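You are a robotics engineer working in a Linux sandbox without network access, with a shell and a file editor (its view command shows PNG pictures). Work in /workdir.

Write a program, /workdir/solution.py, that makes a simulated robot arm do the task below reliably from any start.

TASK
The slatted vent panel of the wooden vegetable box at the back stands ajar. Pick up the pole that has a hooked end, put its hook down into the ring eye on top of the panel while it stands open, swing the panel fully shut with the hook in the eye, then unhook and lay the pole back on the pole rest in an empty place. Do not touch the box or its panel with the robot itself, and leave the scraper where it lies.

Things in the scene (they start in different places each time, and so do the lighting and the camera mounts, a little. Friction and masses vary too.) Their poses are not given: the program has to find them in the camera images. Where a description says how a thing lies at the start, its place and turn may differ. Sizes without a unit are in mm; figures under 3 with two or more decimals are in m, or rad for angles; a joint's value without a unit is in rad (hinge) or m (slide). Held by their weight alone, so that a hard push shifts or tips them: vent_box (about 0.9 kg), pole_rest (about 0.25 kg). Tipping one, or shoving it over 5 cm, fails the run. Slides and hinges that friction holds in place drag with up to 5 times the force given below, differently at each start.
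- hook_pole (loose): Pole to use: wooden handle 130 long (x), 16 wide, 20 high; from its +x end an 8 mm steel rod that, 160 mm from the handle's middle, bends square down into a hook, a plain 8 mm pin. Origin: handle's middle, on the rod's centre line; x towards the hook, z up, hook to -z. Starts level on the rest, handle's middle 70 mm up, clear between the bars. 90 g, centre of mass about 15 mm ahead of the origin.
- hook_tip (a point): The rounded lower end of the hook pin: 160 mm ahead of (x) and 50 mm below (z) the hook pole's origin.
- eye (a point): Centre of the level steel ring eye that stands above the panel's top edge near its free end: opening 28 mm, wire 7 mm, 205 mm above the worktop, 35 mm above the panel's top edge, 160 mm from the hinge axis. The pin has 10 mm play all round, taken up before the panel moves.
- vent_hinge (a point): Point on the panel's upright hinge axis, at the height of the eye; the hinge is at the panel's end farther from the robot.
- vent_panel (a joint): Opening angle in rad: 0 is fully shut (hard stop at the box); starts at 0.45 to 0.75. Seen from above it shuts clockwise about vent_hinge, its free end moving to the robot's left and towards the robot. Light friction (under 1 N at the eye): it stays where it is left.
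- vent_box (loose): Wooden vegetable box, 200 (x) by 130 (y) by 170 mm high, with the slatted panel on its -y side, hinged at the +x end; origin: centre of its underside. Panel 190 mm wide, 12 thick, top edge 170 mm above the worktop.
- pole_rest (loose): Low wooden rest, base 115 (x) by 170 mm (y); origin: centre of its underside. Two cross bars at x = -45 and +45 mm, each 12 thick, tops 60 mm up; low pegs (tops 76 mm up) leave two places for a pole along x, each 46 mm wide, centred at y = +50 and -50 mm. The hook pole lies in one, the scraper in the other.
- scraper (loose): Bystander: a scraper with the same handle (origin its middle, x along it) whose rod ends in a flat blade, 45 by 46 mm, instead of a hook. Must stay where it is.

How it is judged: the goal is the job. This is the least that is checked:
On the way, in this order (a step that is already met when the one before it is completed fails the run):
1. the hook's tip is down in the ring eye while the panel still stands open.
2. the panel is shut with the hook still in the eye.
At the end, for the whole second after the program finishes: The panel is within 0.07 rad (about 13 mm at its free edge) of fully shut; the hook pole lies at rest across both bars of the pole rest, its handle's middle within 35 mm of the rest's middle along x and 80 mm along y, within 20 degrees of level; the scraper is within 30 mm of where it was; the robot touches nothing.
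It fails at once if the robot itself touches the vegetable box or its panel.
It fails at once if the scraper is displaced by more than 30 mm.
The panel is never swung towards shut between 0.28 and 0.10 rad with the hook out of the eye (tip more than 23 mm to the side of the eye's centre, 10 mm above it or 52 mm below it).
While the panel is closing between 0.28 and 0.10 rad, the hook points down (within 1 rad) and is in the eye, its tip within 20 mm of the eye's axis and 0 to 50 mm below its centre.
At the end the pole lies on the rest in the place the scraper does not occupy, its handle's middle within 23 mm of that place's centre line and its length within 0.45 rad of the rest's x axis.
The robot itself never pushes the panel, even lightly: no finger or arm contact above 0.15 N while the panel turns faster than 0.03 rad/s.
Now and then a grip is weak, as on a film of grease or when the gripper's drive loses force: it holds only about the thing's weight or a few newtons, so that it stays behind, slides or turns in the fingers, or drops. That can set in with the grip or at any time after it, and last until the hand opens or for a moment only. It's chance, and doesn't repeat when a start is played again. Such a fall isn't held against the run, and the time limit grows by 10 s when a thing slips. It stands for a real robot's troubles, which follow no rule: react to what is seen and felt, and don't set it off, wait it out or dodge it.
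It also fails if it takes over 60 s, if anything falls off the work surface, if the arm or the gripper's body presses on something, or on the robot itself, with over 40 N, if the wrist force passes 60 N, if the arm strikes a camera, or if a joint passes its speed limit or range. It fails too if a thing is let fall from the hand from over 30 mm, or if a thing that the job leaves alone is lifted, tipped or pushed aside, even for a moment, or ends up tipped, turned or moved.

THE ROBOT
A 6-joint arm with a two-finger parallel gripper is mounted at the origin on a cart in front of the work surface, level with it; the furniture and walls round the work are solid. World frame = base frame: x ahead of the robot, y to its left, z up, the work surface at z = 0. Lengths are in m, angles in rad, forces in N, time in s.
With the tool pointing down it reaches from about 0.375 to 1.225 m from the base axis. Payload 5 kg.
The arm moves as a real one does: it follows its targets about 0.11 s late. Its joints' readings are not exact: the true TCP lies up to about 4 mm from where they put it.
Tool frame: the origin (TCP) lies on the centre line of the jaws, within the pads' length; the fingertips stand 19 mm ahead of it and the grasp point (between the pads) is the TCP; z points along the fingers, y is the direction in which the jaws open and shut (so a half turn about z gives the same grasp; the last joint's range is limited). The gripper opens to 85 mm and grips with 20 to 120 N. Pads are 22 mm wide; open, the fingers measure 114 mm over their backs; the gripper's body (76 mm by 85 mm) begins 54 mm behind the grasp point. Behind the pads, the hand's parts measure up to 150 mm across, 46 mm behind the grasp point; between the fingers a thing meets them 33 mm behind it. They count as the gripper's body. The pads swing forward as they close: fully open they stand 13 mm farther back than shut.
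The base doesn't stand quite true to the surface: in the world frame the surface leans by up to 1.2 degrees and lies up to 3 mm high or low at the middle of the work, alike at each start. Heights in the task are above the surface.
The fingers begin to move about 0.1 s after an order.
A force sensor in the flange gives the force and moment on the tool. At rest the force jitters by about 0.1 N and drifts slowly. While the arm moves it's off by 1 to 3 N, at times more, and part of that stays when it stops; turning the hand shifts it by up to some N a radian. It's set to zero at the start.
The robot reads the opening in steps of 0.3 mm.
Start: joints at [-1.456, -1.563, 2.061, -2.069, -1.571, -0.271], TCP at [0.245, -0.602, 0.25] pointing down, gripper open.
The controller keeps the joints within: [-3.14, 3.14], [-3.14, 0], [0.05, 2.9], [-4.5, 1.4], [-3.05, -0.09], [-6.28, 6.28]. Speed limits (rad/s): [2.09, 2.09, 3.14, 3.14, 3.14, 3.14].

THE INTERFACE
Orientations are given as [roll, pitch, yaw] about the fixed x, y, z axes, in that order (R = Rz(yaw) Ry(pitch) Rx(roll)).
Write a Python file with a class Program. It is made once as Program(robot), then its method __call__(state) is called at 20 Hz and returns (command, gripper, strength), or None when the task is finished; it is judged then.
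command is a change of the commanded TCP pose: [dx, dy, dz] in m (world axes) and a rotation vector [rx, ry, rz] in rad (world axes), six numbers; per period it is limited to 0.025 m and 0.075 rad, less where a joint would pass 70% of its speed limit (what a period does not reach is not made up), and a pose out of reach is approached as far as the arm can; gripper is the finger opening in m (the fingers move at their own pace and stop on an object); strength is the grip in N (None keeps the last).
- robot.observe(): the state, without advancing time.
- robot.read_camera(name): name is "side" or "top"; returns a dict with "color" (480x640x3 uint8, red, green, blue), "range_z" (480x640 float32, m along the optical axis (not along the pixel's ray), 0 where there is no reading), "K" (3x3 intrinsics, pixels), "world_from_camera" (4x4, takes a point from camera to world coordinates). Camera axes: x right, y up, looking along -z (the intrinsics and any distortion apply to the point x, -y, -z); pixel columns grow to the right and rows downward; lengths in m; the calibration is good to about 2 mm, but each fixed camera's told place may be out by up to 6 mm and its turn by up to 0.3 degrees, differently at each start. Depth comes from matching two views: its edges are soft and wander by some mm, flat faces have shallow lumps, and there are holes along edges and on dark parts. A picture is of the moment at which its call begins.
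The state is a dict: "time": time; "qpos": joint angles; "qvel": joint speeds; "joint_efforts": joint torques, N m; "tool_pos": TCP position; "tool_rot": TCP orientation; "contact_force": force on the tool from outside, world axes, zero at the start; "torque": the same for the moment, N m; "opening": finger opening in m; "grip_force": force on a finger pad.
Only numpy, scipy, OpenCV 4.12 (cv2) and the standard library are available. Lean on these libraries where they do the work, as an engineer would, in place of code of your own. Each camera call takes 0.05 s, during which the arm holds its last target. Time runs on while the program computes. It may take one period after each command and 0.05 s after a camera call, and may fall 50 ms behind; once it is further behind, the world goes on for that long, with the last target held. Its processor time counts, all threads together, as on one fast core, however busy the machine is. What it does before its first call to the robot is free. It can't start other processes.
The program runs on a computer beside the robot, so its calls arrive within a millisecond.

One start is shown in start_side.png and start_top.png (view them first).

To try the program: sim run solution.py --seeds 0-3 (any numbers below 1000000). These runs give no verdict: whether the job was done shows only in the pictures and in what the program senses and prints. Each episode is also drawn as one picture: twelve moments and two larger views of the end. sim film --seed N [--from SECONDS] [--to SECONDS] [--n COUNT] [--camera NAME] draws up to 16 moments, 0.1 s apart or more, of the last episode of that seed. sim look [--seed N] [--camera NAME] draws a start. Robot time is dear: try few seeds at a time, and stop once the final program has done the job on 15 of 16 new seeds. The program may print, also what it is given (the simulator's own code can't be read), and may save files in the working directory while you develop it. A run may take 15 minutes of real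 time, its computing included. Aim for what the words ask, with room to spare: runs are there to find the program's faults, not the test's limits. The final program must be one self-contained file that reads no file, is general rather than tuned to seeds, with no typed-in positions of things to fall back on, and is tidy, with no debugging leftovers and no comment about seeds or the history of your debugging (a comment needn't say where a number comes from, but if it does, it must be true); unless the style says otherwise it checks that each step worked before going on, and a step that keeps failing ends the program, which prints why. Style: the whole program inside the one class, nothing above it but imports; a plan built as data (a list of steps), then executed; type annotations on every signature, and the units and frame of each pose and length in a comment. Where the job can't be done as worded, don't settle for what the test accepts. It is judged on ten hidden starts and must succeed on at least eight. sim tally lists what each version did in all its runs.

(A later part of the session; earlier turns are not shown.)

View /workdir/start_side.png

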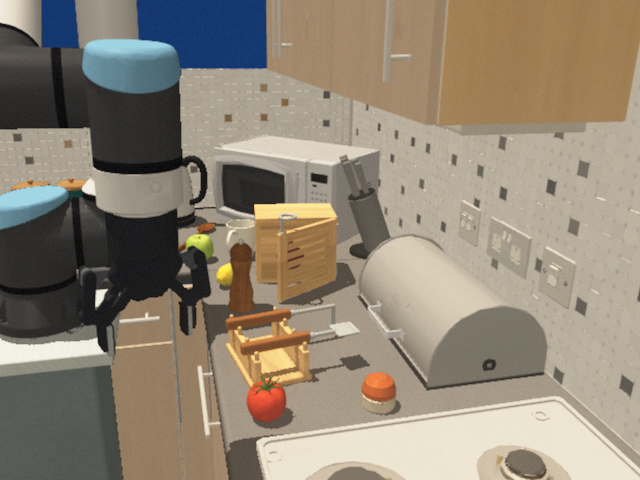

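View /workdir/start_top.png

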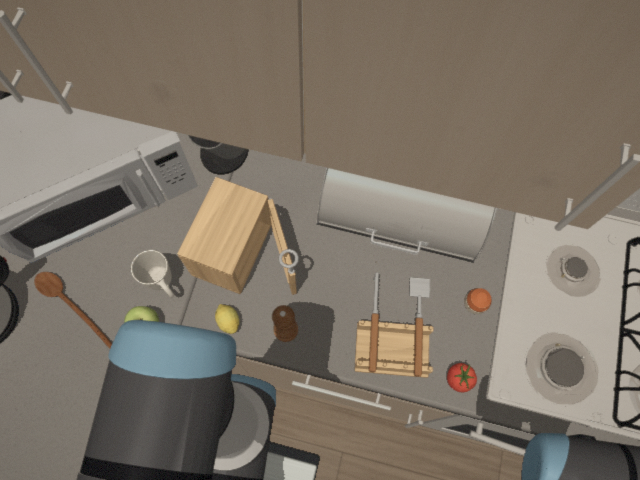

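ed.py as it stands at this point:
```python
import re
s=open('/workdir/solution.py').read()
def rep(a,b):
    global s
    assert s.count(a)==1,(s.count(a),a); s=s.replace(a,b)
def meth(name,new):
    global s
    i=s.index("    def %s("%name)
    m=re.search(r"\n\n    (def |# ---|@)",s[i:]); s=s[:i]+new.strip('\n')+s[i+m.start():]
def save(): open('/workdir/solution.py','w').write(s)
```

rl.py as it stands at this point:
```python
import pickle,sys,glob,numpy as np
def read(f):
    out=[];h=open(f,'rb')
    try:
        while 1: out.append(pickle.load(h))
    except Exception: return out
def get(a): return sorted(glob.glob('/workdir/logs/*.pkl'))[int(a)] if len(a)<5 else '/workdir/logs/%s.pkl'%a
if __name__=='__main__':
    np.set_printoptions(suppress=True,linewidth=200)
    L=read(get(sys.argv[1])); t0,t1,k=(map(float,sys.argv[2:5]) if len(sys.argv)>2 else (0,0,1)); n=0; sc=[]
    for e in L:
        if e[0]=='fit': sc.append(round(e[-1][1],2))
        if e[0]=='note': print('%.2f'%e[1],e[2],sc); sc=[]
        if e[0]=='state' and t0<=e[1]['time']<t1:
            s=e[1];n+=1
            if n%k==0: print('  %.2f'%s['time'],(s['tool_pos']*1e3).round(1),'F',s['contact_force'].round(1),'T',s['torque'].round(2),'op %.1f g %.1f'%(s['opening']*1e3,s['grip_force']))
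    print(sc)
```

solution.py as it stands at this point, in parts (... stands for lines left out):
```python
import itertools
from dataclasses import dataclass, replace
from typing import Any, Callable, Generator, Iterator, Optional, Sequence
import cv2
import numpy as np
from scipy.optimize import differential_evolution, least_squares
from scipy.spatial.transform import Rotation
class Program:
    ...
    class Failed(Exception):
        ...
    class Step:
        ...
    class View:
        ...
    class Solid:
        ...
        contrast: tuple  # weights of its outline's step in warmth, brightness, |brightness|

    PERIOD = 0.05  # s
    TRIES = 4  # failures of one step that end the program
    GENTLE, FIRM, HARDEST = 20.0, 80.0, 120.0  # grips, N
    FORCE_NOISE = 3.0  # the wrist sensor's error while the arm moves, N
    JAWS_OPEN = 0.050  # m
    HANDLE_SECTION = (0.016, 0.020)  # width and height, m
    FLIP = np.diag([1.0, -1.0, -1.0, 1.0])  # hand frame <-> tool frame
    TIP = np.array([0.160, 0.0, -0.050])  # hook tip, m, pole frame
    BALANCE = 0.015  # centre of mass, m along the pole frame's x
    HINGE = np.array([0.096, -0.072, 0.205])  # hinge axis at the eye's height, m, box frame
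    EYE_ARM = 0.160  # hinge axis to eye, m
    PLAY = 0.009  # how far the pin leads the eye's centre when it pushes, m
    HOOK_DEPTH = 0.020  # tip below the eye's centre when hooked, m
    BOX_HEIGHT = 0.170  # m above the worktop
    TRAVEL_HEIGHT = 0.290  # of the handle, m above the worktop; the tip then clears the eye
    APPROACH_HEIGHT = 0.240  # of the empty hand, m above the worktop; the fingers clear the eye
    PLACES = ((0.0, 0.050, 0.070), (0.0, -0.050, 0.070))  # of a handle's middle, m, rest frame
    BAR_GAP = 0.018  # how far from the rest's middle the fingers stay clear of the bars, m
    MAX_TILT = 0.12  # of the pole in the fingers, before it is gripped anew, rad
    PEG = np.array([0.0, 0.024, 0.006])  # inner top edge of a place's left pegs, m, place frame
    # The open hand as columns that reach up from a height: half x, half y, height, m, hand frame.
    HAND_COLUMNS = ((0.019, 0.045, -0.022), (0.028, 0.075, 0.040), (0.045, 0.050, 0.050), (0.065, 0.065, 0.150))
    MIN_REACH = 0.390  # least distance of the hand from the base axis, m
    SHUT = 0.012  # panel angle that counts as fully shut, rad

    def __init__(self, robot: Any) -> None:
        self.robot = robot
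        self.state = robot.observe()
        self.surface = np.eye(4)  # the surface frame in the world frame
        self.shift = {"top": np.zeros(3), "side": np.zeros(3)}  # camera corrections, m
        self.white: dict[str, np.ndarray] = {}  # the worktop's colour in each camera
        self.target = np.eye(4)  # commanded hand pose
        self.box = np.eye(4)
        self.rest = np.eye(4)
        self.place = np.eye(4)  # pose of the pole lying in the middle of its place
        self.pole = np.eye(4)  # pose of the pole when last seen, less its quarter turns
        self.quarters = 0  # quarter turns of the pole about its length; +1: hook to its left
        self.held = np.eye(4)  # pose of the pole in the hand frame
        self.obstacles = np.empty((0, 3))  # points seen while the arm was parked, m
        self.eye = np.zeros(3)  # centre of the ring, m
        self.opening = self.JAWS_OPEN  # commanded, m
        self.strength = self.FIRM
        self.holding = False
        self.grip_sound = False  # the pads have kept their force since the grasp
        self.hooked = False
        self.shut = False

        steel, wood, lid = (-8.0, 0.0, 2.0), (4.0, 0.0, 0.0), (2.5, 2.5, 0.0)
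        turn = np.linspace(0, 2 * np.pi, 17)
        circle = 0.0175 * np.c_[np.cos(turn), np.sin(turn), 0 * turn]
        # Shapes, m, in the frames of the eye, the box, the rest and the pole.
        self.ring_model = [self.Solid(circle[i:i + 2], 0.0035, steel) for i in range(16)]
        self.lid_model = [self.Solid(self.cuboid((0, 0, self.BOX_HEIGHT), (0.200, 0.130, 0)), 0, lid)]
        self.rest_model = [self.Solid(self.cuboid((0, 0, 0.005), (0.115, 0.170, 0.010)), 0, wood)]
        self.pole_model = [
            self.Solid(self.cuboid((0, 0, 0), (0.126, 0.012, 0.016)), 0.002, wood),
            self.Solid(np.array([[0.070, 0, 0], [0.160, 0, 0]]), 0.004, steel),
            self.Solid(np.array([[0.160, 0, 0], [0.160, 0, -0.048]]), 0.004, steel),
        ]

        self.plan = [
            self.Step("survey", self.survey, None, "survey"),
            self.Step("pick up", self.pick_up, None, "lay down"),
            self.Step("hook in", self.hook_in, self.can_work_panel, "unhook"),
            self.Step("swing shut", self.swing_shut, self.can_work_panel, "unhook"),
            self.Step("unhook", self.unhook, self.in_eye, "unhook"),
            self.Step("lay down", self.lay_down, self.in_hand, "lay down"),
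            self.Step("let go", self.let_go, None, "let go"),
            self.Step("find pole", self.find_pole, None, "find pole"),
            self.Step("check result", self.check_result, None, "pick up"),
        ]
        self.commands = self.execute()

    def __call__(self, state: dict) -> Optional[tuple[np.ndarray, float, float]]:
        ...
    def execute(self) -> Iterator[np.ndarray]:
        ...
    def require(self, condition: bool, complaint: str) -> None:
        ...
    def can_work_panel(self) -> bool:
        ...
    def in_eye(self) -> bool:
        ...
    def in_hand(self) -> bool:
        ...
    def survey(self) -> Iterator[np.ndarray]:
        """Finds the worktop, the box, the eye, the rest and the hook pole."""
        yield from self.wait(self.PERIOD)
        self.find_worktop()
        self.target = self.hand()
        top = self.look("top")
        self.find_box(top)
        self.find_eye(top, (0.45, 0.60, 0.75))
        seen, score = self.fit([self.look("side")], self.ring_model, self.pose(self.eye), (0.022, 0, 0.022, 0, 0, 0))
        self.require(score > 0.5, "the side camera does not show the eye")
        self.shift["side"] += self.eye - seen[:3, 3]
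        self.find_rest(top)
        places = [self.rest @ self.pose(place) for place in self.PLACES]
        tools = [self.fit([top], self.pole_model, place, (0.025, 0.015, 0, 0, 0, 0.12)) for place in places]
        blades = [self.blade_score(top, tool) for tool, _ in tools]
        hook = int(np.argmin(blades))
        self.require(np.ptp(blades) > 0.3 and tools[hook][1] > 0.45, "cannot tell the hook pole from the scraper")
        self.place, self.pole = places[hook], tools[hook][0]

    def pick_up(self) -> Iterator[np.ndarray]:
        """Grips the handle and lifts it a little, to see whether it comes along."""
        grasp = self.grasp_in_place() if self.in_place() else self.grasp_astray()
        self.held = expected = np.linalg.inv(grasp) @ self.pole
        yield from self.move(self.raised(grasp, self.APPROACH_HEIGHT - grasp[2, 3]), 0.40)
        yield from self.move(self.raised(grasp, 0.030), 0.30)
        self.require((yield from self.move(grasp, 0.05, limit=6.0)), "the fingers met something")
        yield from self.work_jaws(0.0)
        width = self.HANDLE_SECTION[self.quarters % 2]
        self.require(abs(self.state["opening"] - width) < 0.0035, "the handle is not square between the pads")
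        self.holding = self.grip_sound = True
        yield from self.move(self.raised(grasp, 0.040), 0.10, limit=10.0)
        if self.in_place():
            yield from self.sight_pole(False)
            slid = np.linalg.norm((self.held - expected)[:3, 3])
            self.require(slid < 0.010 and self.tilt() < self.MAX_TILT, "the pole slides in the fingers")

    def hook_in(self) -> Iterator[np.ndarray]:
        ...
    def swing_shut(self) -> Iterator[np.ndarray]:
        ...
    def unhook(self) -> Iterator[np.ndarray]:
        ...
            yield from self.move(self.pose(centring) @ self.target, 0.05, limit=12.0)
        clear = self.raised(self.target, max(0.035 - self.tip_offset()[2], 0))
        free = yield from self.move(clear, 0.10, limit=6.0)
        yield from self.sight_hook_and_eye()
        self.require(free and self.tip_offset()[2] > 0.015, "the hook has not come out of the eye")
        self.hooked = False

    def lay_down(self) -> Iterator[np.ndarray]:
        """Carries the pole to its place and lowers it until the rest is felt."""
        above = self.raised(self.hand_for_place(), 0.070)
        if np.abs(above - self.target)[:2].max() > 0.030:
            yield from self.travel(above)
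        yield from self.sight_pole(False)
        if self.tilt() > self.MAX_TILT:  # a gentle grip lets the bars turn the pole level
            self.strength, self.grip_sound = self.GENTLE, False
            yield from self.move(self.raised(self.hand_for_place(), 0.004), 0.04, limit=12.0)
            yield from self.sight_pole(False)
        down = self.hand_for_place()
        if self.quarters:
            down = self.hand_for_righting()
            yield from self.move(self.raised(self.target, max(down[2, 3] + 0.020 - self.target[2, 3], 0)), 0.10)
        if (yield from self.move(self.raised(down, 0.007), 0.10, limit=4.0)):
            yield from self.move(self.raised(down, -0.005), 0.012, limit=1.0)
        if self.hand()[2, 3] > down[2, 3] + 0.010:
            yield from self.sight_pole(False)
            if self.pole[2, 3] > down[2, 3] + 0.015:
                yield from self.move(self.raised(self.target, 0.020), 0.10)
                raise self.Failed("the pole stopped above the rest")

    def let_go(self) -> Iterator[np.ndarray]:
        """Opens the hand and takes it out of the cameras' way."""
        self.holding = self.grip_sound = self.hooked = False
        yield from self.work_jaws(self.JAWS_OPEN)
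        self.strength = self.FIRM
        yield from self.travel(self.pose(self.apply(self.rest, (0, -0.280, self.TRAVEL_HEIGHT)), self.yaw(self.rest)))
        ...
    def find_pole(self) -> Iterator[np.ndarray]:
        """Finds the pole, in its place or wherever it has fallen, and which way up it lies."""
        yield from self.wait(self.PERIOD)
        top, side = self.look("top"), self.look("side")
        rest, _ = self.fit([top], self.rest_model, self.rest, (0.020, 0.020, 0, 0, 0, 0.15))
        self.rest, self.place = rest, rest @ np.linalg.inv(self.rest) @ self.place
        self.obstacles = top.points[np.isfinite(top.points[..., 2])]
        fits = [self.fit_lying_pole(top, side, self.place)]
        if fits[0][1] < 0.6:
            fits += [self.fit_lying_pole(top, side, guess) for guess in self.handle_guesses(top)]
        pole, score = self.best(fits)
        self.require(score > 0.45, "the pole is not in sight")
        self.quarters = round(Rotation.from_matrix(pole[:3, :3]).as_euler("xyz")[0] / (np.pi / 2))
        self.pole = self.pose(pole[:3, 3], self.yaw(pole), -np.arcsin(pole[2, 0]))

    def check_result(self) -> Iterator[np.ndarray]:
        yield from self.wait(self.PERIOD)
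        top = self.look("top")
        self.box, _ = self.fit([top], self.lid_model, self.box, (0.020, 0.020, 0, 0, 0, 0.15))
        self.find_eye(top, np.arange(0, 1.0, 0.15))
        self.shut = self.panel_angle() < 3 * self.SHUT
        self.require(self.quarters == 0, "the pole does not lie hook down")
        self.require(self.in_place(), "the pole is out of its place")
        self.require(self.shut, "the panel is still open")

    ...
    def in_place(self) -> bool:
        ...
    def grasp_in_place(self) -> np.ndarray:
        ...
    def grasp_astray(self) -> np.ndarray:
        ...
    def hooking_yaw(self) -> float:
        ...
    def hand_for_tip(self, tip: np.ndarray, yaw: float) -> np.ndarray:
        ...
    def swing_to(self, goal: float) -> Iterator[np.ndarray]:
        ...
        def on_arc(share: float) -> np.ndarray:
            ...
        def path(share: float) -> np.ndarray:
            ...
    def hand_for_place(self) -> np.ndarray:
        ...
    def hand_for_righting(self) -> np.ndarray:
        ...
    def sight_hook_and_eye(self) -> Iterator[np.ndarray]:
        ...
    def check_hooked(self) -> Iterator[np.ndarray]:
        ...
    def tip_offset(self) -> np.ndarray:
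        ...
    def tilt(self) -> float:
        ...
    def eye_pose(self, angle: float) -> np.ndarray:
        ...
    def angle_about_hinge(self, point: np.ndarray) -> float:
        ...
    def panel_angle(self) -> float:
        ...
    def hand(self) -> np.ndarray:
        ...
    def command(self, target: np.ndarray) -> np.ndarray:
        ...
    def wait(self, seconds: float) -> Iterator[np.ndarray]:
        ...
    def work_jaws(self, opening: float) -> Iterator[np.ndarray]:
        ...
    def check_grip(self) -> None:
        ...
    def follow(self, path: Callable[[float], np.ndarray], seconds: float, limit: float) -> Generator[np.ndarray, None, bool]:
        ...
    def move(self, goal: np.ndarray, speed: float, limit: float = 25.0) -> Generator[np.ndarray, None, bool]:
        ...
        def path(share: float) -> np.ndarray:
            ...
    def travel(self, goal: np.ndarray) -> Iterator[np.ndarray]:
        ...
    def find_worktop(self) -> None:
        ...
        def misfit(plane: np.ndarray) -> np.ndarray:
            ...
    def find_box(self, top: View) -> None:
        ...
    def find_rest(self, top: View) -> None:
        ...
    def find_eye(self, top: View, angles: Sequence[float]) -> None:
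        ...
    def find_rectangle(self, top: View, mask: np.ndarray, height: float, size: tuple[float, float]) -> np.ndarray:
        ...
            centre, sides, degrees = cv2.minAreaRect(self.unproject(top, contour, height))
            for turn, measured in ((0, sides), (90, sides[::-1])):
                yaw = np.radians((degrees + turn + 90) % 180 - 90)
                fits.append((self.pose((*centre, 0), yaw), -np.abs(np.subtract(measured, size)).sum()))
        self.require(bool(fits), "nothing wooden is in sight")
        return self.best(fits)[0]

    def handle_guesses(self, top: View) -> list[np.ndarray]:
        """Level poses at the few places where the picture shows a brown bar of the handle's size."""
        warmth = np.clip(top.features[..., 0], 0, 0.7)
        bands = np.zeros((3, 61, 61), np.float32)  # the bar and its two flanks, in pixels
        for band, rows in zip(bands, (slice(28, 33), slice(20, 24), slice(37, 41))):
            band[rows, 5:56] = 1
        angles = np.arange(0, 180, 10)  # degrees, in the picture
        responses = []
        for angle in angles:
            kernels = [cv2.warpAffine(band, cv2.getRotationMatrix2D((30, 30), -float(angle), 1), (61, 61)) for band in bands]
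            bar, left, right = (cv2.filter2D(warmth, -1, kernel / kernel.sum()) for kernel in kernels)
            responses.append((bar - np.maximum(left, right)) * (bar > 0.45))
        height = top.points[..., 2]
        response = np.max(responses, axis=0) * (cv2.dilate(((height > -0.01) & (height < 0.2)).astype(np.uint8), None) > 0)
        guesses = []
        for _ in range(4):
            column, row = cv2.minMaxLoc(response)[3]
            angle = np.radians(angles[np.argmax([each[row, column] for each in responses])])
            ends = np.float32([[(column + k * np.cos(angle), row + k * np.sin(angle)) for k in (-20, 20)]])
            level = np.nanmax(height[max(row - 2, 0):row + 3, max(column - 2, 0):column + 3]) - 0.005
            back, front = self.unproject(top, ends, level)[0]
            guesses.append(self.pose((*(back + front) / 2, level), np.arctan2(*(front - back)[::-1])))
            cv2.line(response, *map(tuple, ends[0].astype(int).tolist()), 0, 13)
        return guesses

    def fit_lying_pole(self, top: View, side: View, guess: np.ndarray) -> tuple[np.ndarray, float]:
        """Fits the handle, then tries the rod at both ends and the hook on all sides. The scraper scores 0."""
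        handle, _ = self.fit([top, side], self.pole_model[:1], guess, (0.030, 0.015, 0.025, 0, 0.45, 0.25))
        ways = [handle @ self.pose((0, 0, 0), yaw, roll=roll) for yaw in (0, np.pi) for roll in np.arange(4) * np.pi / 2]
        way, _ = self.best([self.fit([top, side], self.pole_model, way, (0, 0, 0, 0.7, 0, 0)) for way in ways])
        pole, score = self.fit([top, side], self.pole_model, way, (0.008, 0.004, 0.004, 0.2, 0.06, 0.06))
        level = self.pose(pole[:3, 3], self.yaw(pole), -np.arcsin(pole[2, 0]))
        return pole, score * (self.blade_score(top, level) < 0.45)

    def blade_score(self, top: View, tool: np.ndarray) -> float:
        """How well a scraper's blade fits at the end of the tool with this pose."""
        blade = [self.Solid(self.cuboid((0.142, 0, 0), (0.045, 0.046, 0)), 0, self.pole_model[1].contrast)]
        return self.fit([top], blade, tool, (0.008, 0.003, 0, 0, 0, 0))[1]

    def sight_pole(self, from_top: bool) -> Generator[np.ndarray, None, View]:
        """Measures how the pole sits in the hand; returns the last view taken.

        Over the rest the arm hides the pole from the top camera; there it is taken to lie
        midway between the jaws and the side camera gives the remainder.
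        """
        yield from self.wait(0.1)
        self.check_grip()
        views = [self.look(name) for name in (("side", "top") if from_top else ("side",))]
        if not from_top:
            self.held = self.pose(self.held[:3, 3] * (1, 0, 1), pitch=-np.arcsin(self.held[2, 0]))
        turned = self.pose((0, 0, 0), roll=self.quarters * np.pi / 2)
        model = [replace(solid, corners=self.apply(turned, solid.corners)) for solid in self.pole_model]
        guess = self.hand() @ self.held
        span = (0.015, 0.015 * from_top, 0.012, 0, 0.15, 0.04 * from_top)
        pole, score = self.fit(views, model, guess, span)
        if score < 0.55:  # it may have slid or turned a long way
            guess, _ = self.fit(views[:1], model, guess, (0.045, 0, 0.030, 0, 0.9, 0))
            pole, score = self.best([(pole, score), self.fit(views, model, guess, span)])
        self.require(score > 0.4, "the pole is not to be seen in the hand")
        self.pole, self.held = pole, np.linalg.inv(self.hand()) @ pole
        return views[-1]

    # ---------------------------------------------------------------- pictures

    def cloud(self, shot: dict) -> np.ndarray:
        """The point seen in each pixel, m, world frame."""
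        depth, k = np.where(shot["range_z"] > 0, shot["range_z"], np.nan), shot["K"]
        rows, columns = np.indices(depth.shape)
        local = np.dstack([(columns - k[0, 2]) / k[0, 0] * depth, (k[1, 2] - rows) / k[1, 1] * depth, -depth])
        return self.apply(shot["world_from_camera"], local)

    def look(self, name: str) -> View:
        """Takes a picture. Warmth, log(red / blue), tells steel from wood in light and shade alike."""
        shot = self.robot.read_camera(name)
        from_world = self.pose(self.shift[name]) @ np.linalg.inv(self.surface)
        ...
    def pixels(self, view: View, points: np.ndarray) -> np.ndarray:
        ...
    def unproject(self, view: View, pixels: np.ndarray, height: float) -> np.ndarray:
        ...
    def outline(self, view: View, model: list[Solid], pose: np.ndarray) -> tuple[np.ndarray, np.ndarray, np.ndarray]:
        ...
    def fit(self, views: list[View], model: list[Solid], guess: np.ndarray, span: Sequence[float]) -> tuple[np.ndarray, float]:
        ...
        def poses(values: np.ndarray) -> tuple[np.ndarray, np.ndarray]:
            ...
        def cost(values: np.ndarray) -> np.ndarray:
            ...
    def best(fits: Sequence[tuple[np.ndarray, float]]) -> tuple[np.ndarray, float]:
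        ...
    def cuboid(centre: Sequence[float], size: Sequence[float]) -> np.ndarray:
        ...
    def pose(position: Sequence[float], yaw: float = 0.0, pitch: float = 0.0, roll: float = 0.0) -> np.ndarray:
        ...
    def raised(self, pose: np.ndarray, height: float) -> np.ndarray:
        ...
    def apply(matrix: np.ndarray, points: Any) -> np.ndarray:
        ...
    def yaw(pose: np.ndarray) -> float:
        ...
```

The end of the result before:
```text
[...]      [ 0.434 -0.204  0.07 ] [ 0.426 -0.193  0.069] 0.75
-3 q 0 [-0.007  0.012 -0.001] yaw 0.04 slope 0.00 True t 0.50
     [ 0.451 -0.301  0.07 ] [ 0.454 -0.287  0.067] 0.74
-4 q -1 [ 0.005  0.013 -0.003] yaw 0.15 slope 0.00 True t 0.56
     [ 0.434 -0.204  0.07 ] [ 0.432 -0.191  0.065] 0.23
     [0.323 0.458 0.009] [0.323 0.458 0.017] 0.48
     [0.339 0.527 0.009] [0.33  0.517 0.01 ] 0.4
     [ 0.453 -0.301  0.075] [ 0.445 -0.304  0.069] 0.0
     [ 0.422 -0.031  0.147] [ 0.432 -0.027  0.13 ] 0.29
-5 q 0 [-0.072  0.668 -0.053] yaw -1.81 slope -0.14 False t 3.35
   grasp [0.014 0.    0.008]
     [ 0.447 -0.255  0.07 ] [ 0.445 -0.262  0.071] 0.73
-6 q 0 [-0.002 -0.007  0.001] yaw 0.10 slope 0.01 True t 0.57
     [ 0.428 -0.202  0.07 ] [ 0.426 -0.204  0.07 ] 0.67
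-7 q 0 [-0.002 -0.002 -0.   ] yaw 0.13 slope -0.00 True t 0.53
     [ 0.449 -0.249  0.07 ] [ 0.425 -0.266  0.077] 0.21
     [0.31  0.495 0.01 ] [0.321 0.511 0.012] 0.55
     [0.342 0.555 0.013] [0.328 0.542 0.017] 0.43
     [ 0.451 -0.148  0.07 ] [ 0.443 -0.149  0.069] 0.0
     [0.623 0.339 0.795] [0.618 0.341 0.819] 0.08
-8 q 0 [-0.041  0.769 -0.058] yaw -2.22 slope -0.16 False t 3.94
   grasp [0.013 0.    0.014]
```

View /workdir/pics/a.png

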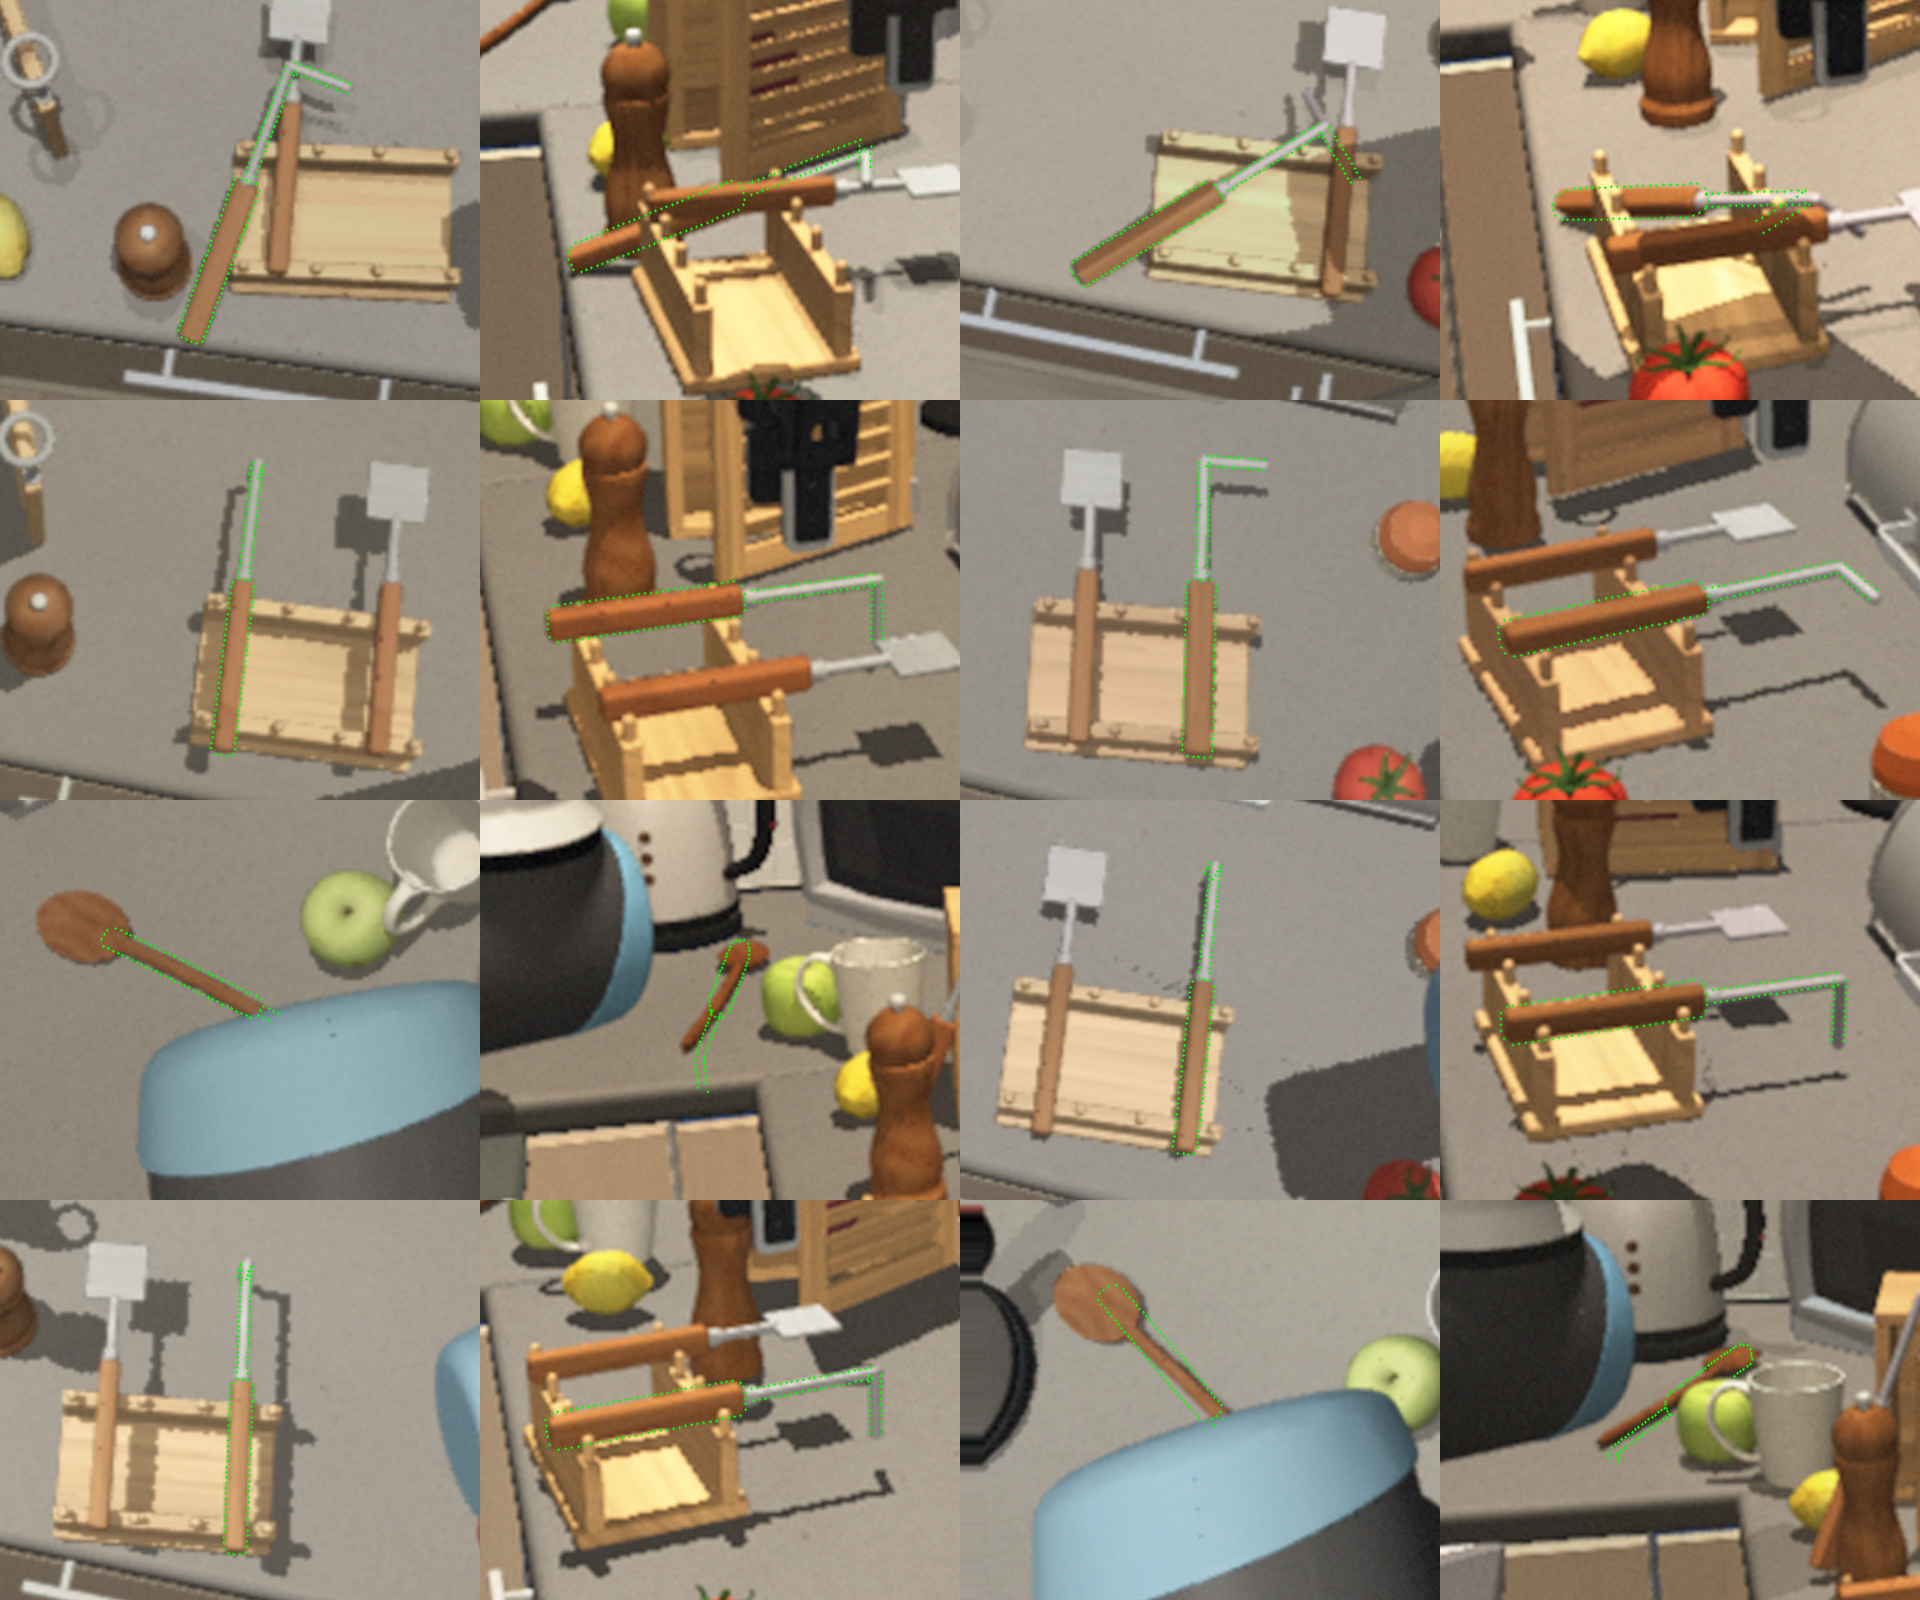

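```bash
cd /workdir; python3 - <<'E'
from ed import *
rep("""        fits = [self.fit_lying_pole(top, side, self.place)]
        if fits[0][1] < 0.6:
            fits += [self.fit_lying_pole(top, side, guess) for guess in self.handle_guesses(top)]
        pole, score = self.best(fits)
        self.require(score > 0.45, "the pole is not in sight")
""","""        fits = []
        for guess in self.handle_guesses(top):
            fits.append(self.fit_lying_pole(top, side, guess))
            if fits[-1][1] > 0.6:
                break
        pole, score = self.best(fits)
        self.require(score > 0.45, "the pole is not lying anywhere in sight")
""")
rep('''    def handle_guesses(self, top: View) -> list[np.ndarray]:
        """Level poses at the few places where the picture shows a brown bar of the handle's size."""
''','''    def handle_guesses(self, top: View) -> Iterator[np.ndarray]:
        """The pole's place, then level poses where a brown bar of the handle's size has newly appeared."""
        yield self.place
''')
rep("""        height = top.points[..., 2]
        response = np.max(responses, axis=0) * (cv2.dilate(((height > -0.01) & (height < 0.2)).astype(np.uint8), None) > 0)
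        guesses = []
        for _ in range(4):
            column, row = cv2.minMaxLoc(response)[3]
""","""        height = cv2.dilate(np.nan_to_num(top.points[..., 2], nan=-1.0), np.ones((5, 5)))
        response = np.max(responses, axis=0) * ((self.first_warmth < 0.45) & (height > 0) & (height < 0.2))
        for _ in range(3):
            _, peak, _, (column, row) = cv2.minMaxLoc(response)
            if peak < 0.05:
                return
""")
rep("np.nanmax(height[max(row - 2, 0):row + 3, max(column - 2, 0):column + 3]) - 0.005","height[row, column] - 0.005")
rep("            guesses.append(self.pose((*(back + front) / 2, level), np.arctan2(*(front - back)[::-1])))\n","            yield self.pose((*(back + front) / 2, level), np.arctan2(*(front - back)[::-1]))\n")
rep("0, 13)\n        return guesses\n","0, 13)\n")
rep("""        top = self.look("top")
        self.find_box(top)
""","""        top = self.look("top")
        self.first_warmth = top.features[..., 0]
        self.find_box(top)
""")
rep("        self.target = np.eye(4)","        self.first_warmth = np.zeros(0)  # the top picture at the start\n        self.target = np.eye(4)")
rep("""        return pole, score * (self.blade_score(top, level) < 0.45)
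""","""        _, rod = self.fit([top], self.pole_model[1:2], pole, (0, 0.001, 0, 0, 0, 0))
        return pole, score * (rod > 0.4 and self.blade_score(top, level) < 0.45)
""")
rep("hook on all sides. The scraper scores 0.","hook on all sides.\n\n        A thing with a blade, or without a steel rod, scores 0.\n        ")
rep("""        width = self.HANDLE_SECTION[self.quarters % 2]
        self.require(abs(self.state["opening"] - width) < 0.0035, "the handle is not square between the pads")
""","""        misfits = np.abs(self.state["opening"] + self.PAD_GIVE - np.array(self.HANDLE_SECTION))
        self.require(misfits.min() < 0.0025, "the handle is not square between the pads")
        self.quarters = int(np.argmin(misfits))  # the sign is left for the side camera to tell
""")
rep("    HANDLE_SECTION =","    PAD_GIVE = 0.001  # of both pads under a firm grip, m\n    HANDLE_SECTION =")
meth("sight_pole",'''
    def sight_pole(self, from_top: bool) -> Generator[np.ndarray, None, View]:
        """Measures how the pole sits in the hand; returns the last view taken.

        Over the rest the arm hides the pole from the top camera; there it is taken to lie
        midway between the jaws and the side camera gives the remainder.
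        """
        yield from self.wait(0.1)
        self.check_grip()
        views = [self.look(name) for name in (("side", "top") if from_top else ("side",))]
        if not from_top:
            self.held = self.pose(self.held[:3, 3] * (1, 0, 1), pitch=-np.arcsin(self.held[2, 0]))
        ways = sorted({self.quarters, -self.quarters})
        fits = [self.fit_held_pole(views, quarters) for quarters in ways]
        pole, score = self.best(fits)
        self.require(score > 0.4, "the pole is not to be seen in the hand")
        self.quarters = ways[[each for _, each in fits].index(score)]
        self.pole, self.held = pole, np.linalg.inv(self.hand()) @ pole
        return views[-1]

    def fit_held_pole(self, views: list[View], quarters: int) -> tuple[np.ndarray, float]:
        turned = self.pose((0, 0, 0), roll=quarters * np.pi / 2)
        model = [replace(solid, corners=self.apply(turned, solid.corners)) for solid in self.pole_model]
        sideways = len(views) > 1  # one camera alone cannot tell
        span = (0.015, 0.015 * sideways, 0.012, 0, 0.15, 0.04 * sideways)
        fits = [self.fit(views, model, self.hand() @ self.held, span)]
        if fits[0][1] < 0.55:  # it may have slid or turned a long way
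            rough, _ = self.fit(views[:1], model, self.hand() @ self.held, (0.045, 0, 0.030, 0, 0.9, 0))
            fits.append(self.fit(views, model, rough, span))
        return self.best(fits)
''')
save()
E
OMP_NUM_THREADS=1 python3 t4.py -1 -2 -3 -4 -5 -6 -7 -8
cat > rollwrap.txt <<'E'


_Logged = Program
class Program(_Logged):
    """dev only: rolls the pole on to its side, lets the program right it, and repeats"""
    _side=1
    def hook_in(self):
        yield from self.wait(0.05)
        self.quarters=self._side; down=self.hand_for_righting(); self.quarters=0
        print('%.1f knocking it over'%self.state['time'],self._side); self._side*=-1
        yield from self.move(self.raised(down,0.009),0.1,limit=4.)
        yield from self.move(self.raised(down,-0.005),0.015,limit=1.)
        print('   touch',(self.hand()-down)[2,3].round(4))
        self.holding=self.grip_sound=False
        raise self.Failed('dev')
    def lay_down(self):
        yield from super().lay_down()
        print('   laid q',self.quarters,(self.hand()-(self.hand_for_righting() if self.quarters else self.hand_for_place()))[2,3].round(4))
    def find_pole(self):
        yield from super().find_pole()
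        print('%.1f found q'%self.state['time'],self.quarters,(np.linalg.inv(self.place)@self.pole)[:3,3].round(3))
        if self.state['time']>47: self.plan[:]=[]
    TRIES=10
E
cat solution.py logwrap.txt rollwrap.txt > dev.py; sim run dev.py --seeds 0-1
```

```text
     [ 0.457 -0.261  0.07 ] [ 0.438 -0.277  0.071] 0.0
     [ 0.397 -0.117  0.036] [ 0.403 -0.119  0.036] 0.69
-1 q -1 [-0.04   0.146 -0.034] yaw -0.24 slope 0.41 False t 2.48
-1 FAILED there is no room for the hand round the fallen pole t 2.82
     [ 0.425 -0.24   0.07 ] [ 0.415 -0.24   0.048] 0.0
     [ 0.391 -0.201  0.039] [ 0.395 -0.203  0.028] 0.78
-2 q -1 [-0.028  0.039 -0.042] yaw -0.88 slope 0.30 False t 2.52
   grasp [-0.033  0.     0.005]
     [ 0.434 -0.204  0.07 ] [ 0.426 -0.193  0.069] 0.75
-3 q 0 [-0.007  0.012 -0.001] yaw 0.04 slope 0.00 True t 0.51
     [ 0.451 -0.301  0.07 ] [ 0.454 -0.287  0.067] 0.74
-4 q -1 [ 0.005  0.013 -0.003] yaw 0.15 slope 0.00 True t 0.55
     [ 0.434 -0.204  0.07 ] [ 0.432 -0.191  0.065] 0.0
     [0.336 0.492 0.009] [0.322 0.456 0.02 ] 0.0
-5 FAILED the pole is not lying anywhere in sight t 2.63
     [ 0.447 -0.255  0.07 ] [ 0.445 -0.262  0.071] 0.73
-6 q 0 [-0.002 -0.007  0.001] yaw 0.10 slope 0.01 True t 0.51
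     [ 0.428 -0.202  0.07 ] [ 0.426 -0.204  0.07 ] 0.67
-7 q 0 [-0.002 -0.002 -0.   ] yaw 0.13 slope -0.00 True t 0.56
     [ 0.449 -0.249  0.07 ] [ 0.425 -0.266  0.077] 0.0
     [0.314 0.511 0.014] [0.315 0.506 0.011] 0.0
-8 FAILED the pole is not lying anywhere in sight t 2.49
seed 0: ran (48.59 s, 1.19 s of it while the program computed)
  peaks (forces smoothed over 0.04 s; joint_speed as a share of its limit): {'wrist_N': 5.95, 'joint_speed': 0.45}
  printed:
    /workdir/logs/1799220097_8785.pkl
    5.8 knocking it over 1
       touch 0.0054
    7.9 s, hook in: dev
    11.3 found q 0 [-0.001 -0.015 -0.001]
    11.6 s, check result: the panel is still open
    16.3 knocking it over -1
       touch 0.0041
    18.6 s, hook in: dev
    22.1 found q 0 [-0.002  0.013 -0.001]
    22.4 s, check result: the panel is still open
    26.7 s, pick up: the grip has gone weak
       laid q 0 -0.005
    36.5 found q 0 [-0.002 -0.003 -0.001]
    36.8 s, check result: the panel is still open
    41.7 knocking it over 1
       touch 0.0068
    43.7 s, hook in: dev
    47.0 found q 0 [-0.002 -0.013 -0.001]
    Done: panel at 0.451 rad, pole back on the rest.
    lie [-0.0023 -0.0133 -0.0012]
seed 1: ran (63.98 s, 1.52 s of it while the program computed)
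  peaks (forces smoothed over 0.04 s; joint_speed as a share of its limit): {'wrist_N': 8.52, 'joint_speed': 0.39}
  printed:
    /workdir/logs/1799220097_9ea4.pkl
    5.8 knocking it over 1
       touch 0.0054
    7.9 s, hook in: dev
    11.7 found q 0 [-0.    -0.015 -0.002]
    12.0 s, check result: the panel is still open
    17.1 knocking it over -1
       touch 0.0042
    19.4 s, hook in: dev
    23.3 found q 0 [ 0.001  0.014 -0.002]
    23.6 s, check result: the panel is still open
    28.8 knocking it over 1
       touch 0.0045
    31.1 s, hook in: dev
    34.8 found q 0 [ 0.    -0.014 -0.002]
    35.2 s, check result: the panel is still open
    40.2 knocking it over -1
       touch 0.0057
    42.4 s, hook in: dev
    46.3 found q 0 [ 0.001  0.014 -0.001]
    46.8 s, check result: the panel is still open
    51.9 knocking it over 1
    53.0 s, hook in: the grip has gone weak
       laid q 0 0.0034
    62.4 found q 0 [ 0.     0.    -0.001]
    Done: panel at 0.499 rad, pole back on the rest.
    lie [ 0.0003  0.0003 -0.0012]
seed 0 drawn, picture: /workdir/pics/film_31_0.png
seed 1 drawn, picture: /workdir/pics/film_31_1.png
2 run
```

```bash
cd /workdir; python3 rl.py 1799220097_9ea4 52.5 58 3 | grep -E '^ +5[2-8]|^5[2-8]' | cut -c1-130;  python3 rl.py 1799220097_8785 26.2 28.5 2 | grep -E '^ +2[6-8]|^2[6-8]' | cut -c1-130
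python3 - <<'E'
from ed import *
meth("lay_down",'''
    def lay_down(self) -> Iterator[np.ndarray]:
        """Carries the pole to its place and lowers it until the rest is felt."""
        above = self.raised(self.hand_for_place(), 0.070)
        if np.abs(above - self.target)[:2].max() > 0.030:
            yield from self.travel(above)
        yield from self.sight_pole(False)
        if self.tilt() > self.MAX_TILT:  # a gentle grip lets the bars turn the pole level
            self.strength, self.grip_sound = self.GENTLE, False
            yield from self.move(self.raised(self.hand_for_place(), 0.004), 0.04, limit=12.0)
            yield from self.sight_pole(False)
        down = self.hand_for_place()
        if (yield from self.move(self.raised(down, 0.006), 0.10, limit=4.0)):
            if self.quarters:
                yield from self.perch_on_pegs()
                return
            yield from self.move(self.raised(down, -0.005), 0.012, limit=1.0)
        if self.hand()[2, 3] > down[2, 3] + 0.010:
            yield from self.sight_pole(False)
            if self.pole[2, 3] > self.place[2, 3] + 0.010:
                yield from self.move(self.raised(self.target, 0.020), 0.10)
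                raise self.Failed("the pole stopped above the bars")
''')
meth("hand_for_righting",'''
    def perch_on_pegs(self) -> Iterator[np.ndarray]:
        """Sets a pole held on its side with its back edge on the pegs: let go, it rolls hook down.

        Starts just above the bars and finds the pegs by touch. Offsets are in m, hand frame.
        """
        back = -self.quarters  # the way along y, away from the hook
        yield from self.move(self.target @ self.pose((0, back * 0.005, -0.002)), 0.05, limit=1.0)
        missed = yield from self.move(self.target @ self.pose((0, back * 0.017, 0)), 0.012, limit=0.6)
        self.require(not missed, "the pegs are not to be felt")
        touching = self.target
        for offset in ((0, -back * 0.002, 0.017), (0, back * 0.006, 0.017)):
            yield from self.move(touching @ self.pose(offset), 0.08)
        yield from self.move(touching @ self.pose((0, back * 0.006, 0.005)), 0.015, limit=1.0)
''')
rep("    PEG = np.array([0.0, 0.024, 0.006])  # inner top edge of a place's left pegs, m, place frame\n","")
save()
E
cat > rollwrap.txt <<'E'


_Logged = Program
class Program(_Logged):
    """dev only: rolls the pole on to its side, lets the program right it, and repeats"""
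    _side=1
    def hook_in(self):
        yield from self.wait(0.05)
        down=self.hand_for_place(); back=-self._side
        print('%.1f knocking it over'%self.state['time'],self._side); self._side*=-1
        yield from self.move(self.raised(down,0.005)@self.pose((0,back*.007,0)),0.1,limit=4.)
        m=yield from self.move(self.target @ self.pose((0, back * 0.017, 0)), 0.012, limit=0.6)
        t=self.target; print('   touch',m,(np.linalg.inv(down)@t)[:3,3].round(4))
        for o in ((0,-back*.002,.017),(0,back*.0045,.017)): yield from self.move(t@self.pose(o),0.08)
        yield from self.move(t@self.pose((0,back*.0045,.005)),0.015,limit=1.)
        print('   top',(np.linalg.inv(down)@self.hand())[:3,3].round(4))
        self.holding=self.grip_sound=False
        raise self.Failed('dev')
    def lay_down(self):
        yield from super().lay_down()
        print('   laid q',self.quarters,(np.linalg.inv(self.hand_for_place())@self.hand())[:3,3].round(4))
    def find_pole(self):
        yield from super().find_pole()
        print('%.1f found q'%self.state['time'],self.quarters,(np.linalg.inv(self.place)@self.pole)[:3,3].round(3))
        if self.state['time']>44: self.plan[:]=[]
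    TRIES=10
E
cat solution.py logwrap.txt rollwrap.txt > dev.py; sim run dev.py --seeds 0-1
```

```text
  52.62 [ 450.3 -211.1   84.8] F [ 2.   8.9 -1.3] T [0.69 0.08 0.17] op 15.0 g 77.8
  52.77 [ 450.2 -210.9   84.9] F [ 2.8  9.3 -1.6] T [0.7  0.08 0.18] op 15.8 g 12.2
  52.92 [ 450.2 -211.    84.7] F [ 2.3  9.3 -1.3] T [0.71 0.07 0.18] op 14.1 g 116.9
  53.08 [ 450.2 -211.1   84.7] F [ 2.   9.6 -1.9] T [0.73 0.08 0.18] op 14.1 g 117.0
  53.23 [ 450.1 -211.2   90.2] F [ 3.1  9.3 -2.3] T [0.75 0.08 0.18] op 14.1 g 117.0
  53.38 [ 450.  -211.5  105.1] F [ 1.4  8.7 -1.9] T [0.74 0.09 0.17] op 14.1 g 117.0
  53.52 [ 449.9 -212.   128.5] F [ 2.1 10.5 -2.9] T [0.73 0.08 0.18] op 14.1 g 117.0
  53.67 [ 449.8 -212.6  157.8] F [ 3.6  9.4 -1. ] T [0.72 0.08 0.18] op 14.1 g 117.0
  53.83 [ 449.6 -213.3  190. ] F [ 2.6  9.7 -2.9] T [0.71 0.07 0.18] op 14.1 g 117.0
  53.98 [ 449.4 -213.9  221.9] F [ 3.7 10.4 -1.3] T [0.7  0.08 0.18] op 14.1 g 117.0
  54.12 [ 449.2 -214.4  249.9] F [ 2.6  7.  -1.5] T [0.7  0.08 0.18] op 14.1 g 117.0
  54.27 [ 449.  -214.7  271.2] F [ 2.3 10.2 -1.4] T [0.68 0.07 0.18] op 14.1 g 117.0
  54.42 [ 448.8 -214.9  283.5] F [ 2.3  8.8 -0.6] T [0.68 0.08 0.17] op 14.1 g 117.0
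  54.58 [ 448.8 -214.9  286.6] F [ 2.3  9.3 -2.2] T [0.73 0.08 0.17] op 14.1 g 117.0
  54.73 [ 448.5 -213.2  286.4] F [ 2.8  9.3 -1.6] T [0.7  0.07 0.17] op 14.1 g 117.0
  54.88 [ 448.3 -209.2  286.4] F [ 2.6  7.7 -1.3] T [0.32 0.03 0.16] op 14.1 g 117.0
  55.02 [ 448.2 -206.1  286.9] F [2.7 7.4 0.3] T [0.01 0.02 0.14] op 14.1 g 117.2
  55.17 [ 448.1 -205.3  286.8] F [ 2.4  7.5 -0.4] T [0.04 0.02 0.14] op 14.1 g 117.2
  55.33 [ 448.3 -205.1  281.3] F [3.5 8.1 1. ] T [0.04 0.01 0.14] op 14.1 g 117.2
  55.48 [ 448.4 -204.8  266.9] F [2.9 8.  0.4] T [0.04 0.01 0.15] op 14.1 g 117.2
  55.62 [ 448.6 -204.4  244.7] F [1.9 8.2 0.7] T [0.05 0.01 0.15] op 14.1 g 117.2
  55.77 [ 448.8 -203.9  217.7] F [2.5 7.4 0.6] T [0.05 0.02 0.14] op 14.1 g 117.2
  55.92 [ 449.  -203.4  189.3] F [ 3.1  8.7 -1.1] T [0.04 0.   0.14] op 14.1 g 117.2
  56.08 [ 449.1 -202.8  163.4] F [ 2.6  8.  -1.1] T [0.04 0.01 0.14] op 14.1 g 117.2
  56.23 [ 449.2 -202.3  143.1] F [ 3.5  6.7 -0.4] T [0.05 0.01 0.14] op 14.1 g 117.2
  56.38 [ 449.2 -202.   131.2] F [ 2.1  8.2 -1. ] T [0.05 0.02 0.14] op 14.1 g 117.2
  56.52 [ 449.2 -202.   128.1] F [ 2.3  7.9 -1. ] T [0.04 0.01 0.14] op 14.1 g 117.2
56.58 held [-16.1   0.    3.1] [ 0.    0.08 -0.  ] tipoff [  60.  -173.7 -130.2] [0.7]
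  56.73 [ 449.3 -202.1  127.8] F [ 3.1  8.  -0.4] T [0.05 0.01 0.15] op 14.1 g 117.2
  56.88 [ 449.4 -202.1  124.1] F [2.6 8.4 1.1] T [0.04 0.01 0.14] op 14.1 g 117.2
  57.02 [ 449.5 -201.9  114.6] F [ 2.5  7.5 -0. ] T [0.05 0.01 0.14] op 14.1 g 117.2
  57.17 [ 449.5 -201.7  101.1] F [ 2.4  9.  -0.4] T [0.05 0.01 0.15] op 14.1 g 117.2
  57.33 [ 449.4 -201.3   87. ] F [ 2.5  9.2 -1.3] T [0.05 0.02 0.15] op 14.1 g 117.2
  57.48 [ 449.4 -201.1   75.7] F [2.  8.1 0.1] T [0.04 0.01 0.14] op 14.1 g 117.2
  57.62 [ 449.4 -200.9   69.8] F [ 2.5  8.5 -0.6] T [0.04 0.01 0.14] op 14.1 g 117.2
  57.77 [ 449.4 -201.    68.8] F [ 2.9  8.3 -0.2] T [0.04 0.01 0.14] op 14.1 g 117.2
  57.92 [ 449.5 -201.    68.5] F [2.8 8.6 0.2] T [0.04 0.01 0.15] op 14.1 g 117.2
  26.28 [ 461.4 -288.8   59.7] F [-12.4  -5.9   3.6] T [-0.14  0.49  0.11] op 15.0 g 77.8
  26.38 [ 461.3 -288.8   59.7] F [-12.1  -7.1   1.4] T [-0.34  0.33  0.1 ] op 15.0 g 78.0
  26.48 [ 461.1 -288.6   60.6] F [-11.9  -6.4  -0.9] T [-0.24  0.44  0.11] op 15.8 g 24.5
  26.58 [ 461.1 -288.6   64.5] F [-12.2  -6.6  -1.1] T [-0.25  0.44  0.11] op 15.8 g 22.0
  26.68 [ 461.1 -288.8   69. ] F [-12.3  -5.8  -0.9] T [-0.25  0.44  0.11] op 15.8 g 22.0
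  26.78 [ 461.1 -288.8   71.5] F [-11.8  -7.1  -1.4] T [-0.26  0.43  0.11] op 15.8 g 22.0
  26.88 [ 461.  -288.8   74.6] F [-12.6  -6.1  -2.1] T [-0.26  0.45  0.11] op 15.8 g 22.0
  26.98 [ 460.9 -288.8   81.3] F [-13.   -7.2  -2.1] T [-0.24  0.44  0.11] op 15.8 g 22.0
  27.08 [ 460.8 -289.    92.2] F [-10.9  -7.   -1.9] T [-0.25  0.43  0.11] op 15.8 g 22.0
  27.18 [ 460.7 -289.3  106.9] F [-12.4  -6.9  -1. ] T [-0.24  0.43  0.11] op 15.8 g 22.0
  27.28 [ 460.6 -289.7  124.7] F [-10.9  -6.4  -2.9] T [-0.24  0.42  0.1 ] op 15.8 g 22.0
  27.38 [ 460.4 -290.1  144.8] F [-12.1  -6.2  -2.8] T [-0.24  0.43  0.11] op 15.8 g 22.0
  27.48 [ 460.2 -290.4  166.5] F [-12.1  -5.7  -0.4] T [-0.25  0.43  0.11] op 15.8 g 22.0
  27.58 [ 460.  -290.8  188.7] F [-11.7  -5.4  -1.1] T [-0.24  0.43  0.11] op 15.8 g 22.0
  27.68 [ 459.8 -291.2  210.4] F [-12.5  -6.9  -2.9] T [-0.25  0.43  0.11] op 15.8 g 22.0
  27.78 [ 459.6 -291.5  230.8] F [-12.2  -4.7  -0.1] T [-0.25  0.44  0.11] op 15.8 g 22.0
  27.88 [ 459.4 -291.8  248.8] F [-11.9  -6.8  -1.3] T [-0.24  0.44  0.11] op 15.8 g 22.0
  27.98 [ 459.3 -292.   263.8] F [-11.9  -6.7  -1. ] T [-0.25  0.44  0.11] op 15.8 g 22.0
  28.08 [ 459.1 -292.1  275.1] F [-10.8  -6.5  -0.3] T [-0.25  0.43  0.11] op 15.8 g 22.0
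  28.18 [ 459.  -292.2  282.1] F [-12.1  -6.3  -1.1] T [-0.25  0.44  0.11] op 15.8 g 22.0
  28.28 [ 459.  -292.2  284.9] F [-12.5  -6.2  -0.8] T [-0.25  0.43  0.11] op 15.8 g 22.0
  28.38 [ 459.  -292.4  285.4] F [-11.7  -6.   -1.1] T [-0.19  0.44  0.11] op 15.8 g 22.0
  28.48 [ 459.6 -294.4  285.4] F [-12.5  -5.9  -1.1] T [-0.18  0.44  0.11] op 15.8 g 22.0
seed 0: ran (53.41 s, 1.26 s of it while the program computed)
  peaks (forces smoothed over 0.04 s; joint_speed as a share of its limit): {'wrist_N': 17.5, 'joint_speed': 0.24}
  printed:
    /workdir/logs/1799220335_b46f.pkl
    5.8 knocking it over 1
       touch False [-0.     -0.0122  0.0049]
       top [ 0.0001 -0.0169  0.0148]
    9.6 s, hook in: dev
    12.9 found q -1 [-0.002 -0.006 -0.003]
    13.3 s, check result: the pole does not lie hook down
       laid q -1 [0.0001 0.0219 0.0118]
    26.5 found q 0 [-0.001  0.006 -0.   ]
    26.8 s, check result: the panel is still open
    31.6 knocking it over -1
       touch False [-0.      0.0181  0.005 ]
       top [0.0001 0.0224 0.0141]
    35.8 s, hook in: dev
    39.3 found q 1 [-0.001  0.006 -0.003]
    39.6 s, check result: the pole does not lie hook down
       laid q 1 [-0.     -0.0162  0.0136]
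    51.8 found q 0 [-0.003 -0.005 -0.001]
    Done: panel at 0.452 rad, pole back on the rest.
    lie [-0.0034 -0.0045 -0.0008]
seed 1: ran (54.9 s, 1.15 s of it while the program computed)
  peaks (forces smoothed over 0.04 s; joint_speed as a share of its limit): {'wrist_N': 13.78, 'joint_speed': 0.29}
  printed:
    /workdir/logs/1799220335_5b60.pkl
    5.7 knocking it over 1
       touch False [-0.0001 -0.0206  0.0049]
       top [ 0.0001 -0.0252  0.0168]
    10.1 s, hook in: dev
    13.8 found q -1 [-0.    -0.007 -0.004]
    14.2 s, check result: the pole does not lie hook down
       laid q -1 [0.0001 0.0137 0.0151]
    26.8 found q 0 [ 0.002  0.006 -0.002]
    27.1 s, check result: the panel is still open
    32.2 knocking it over -1
       touch False [-0.      0.0098  0.005 ]
       top [0.0002 0.014  0.0162]
    35.6 s, hook in: dev
    39.4 found q 1 [ 0.003  0.006 -0.003]
    39.8 s, check result: the pole does not lie hook down
       laid q 1 [ 0.     -0.0247  0.0151]
    53.3 found q 0 [ 0.002 -0.007 -0.002]
    Done: panel at 0.500 rad, pole back on the rest.
    lie [ 0.0021 -0.0068 -0.0021]
seed 0 drawn, picture: /workdir/pics/film_33_0.png
seed 1 drawn, picture: /workdir/pics/film_33_1.png
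2 run
```

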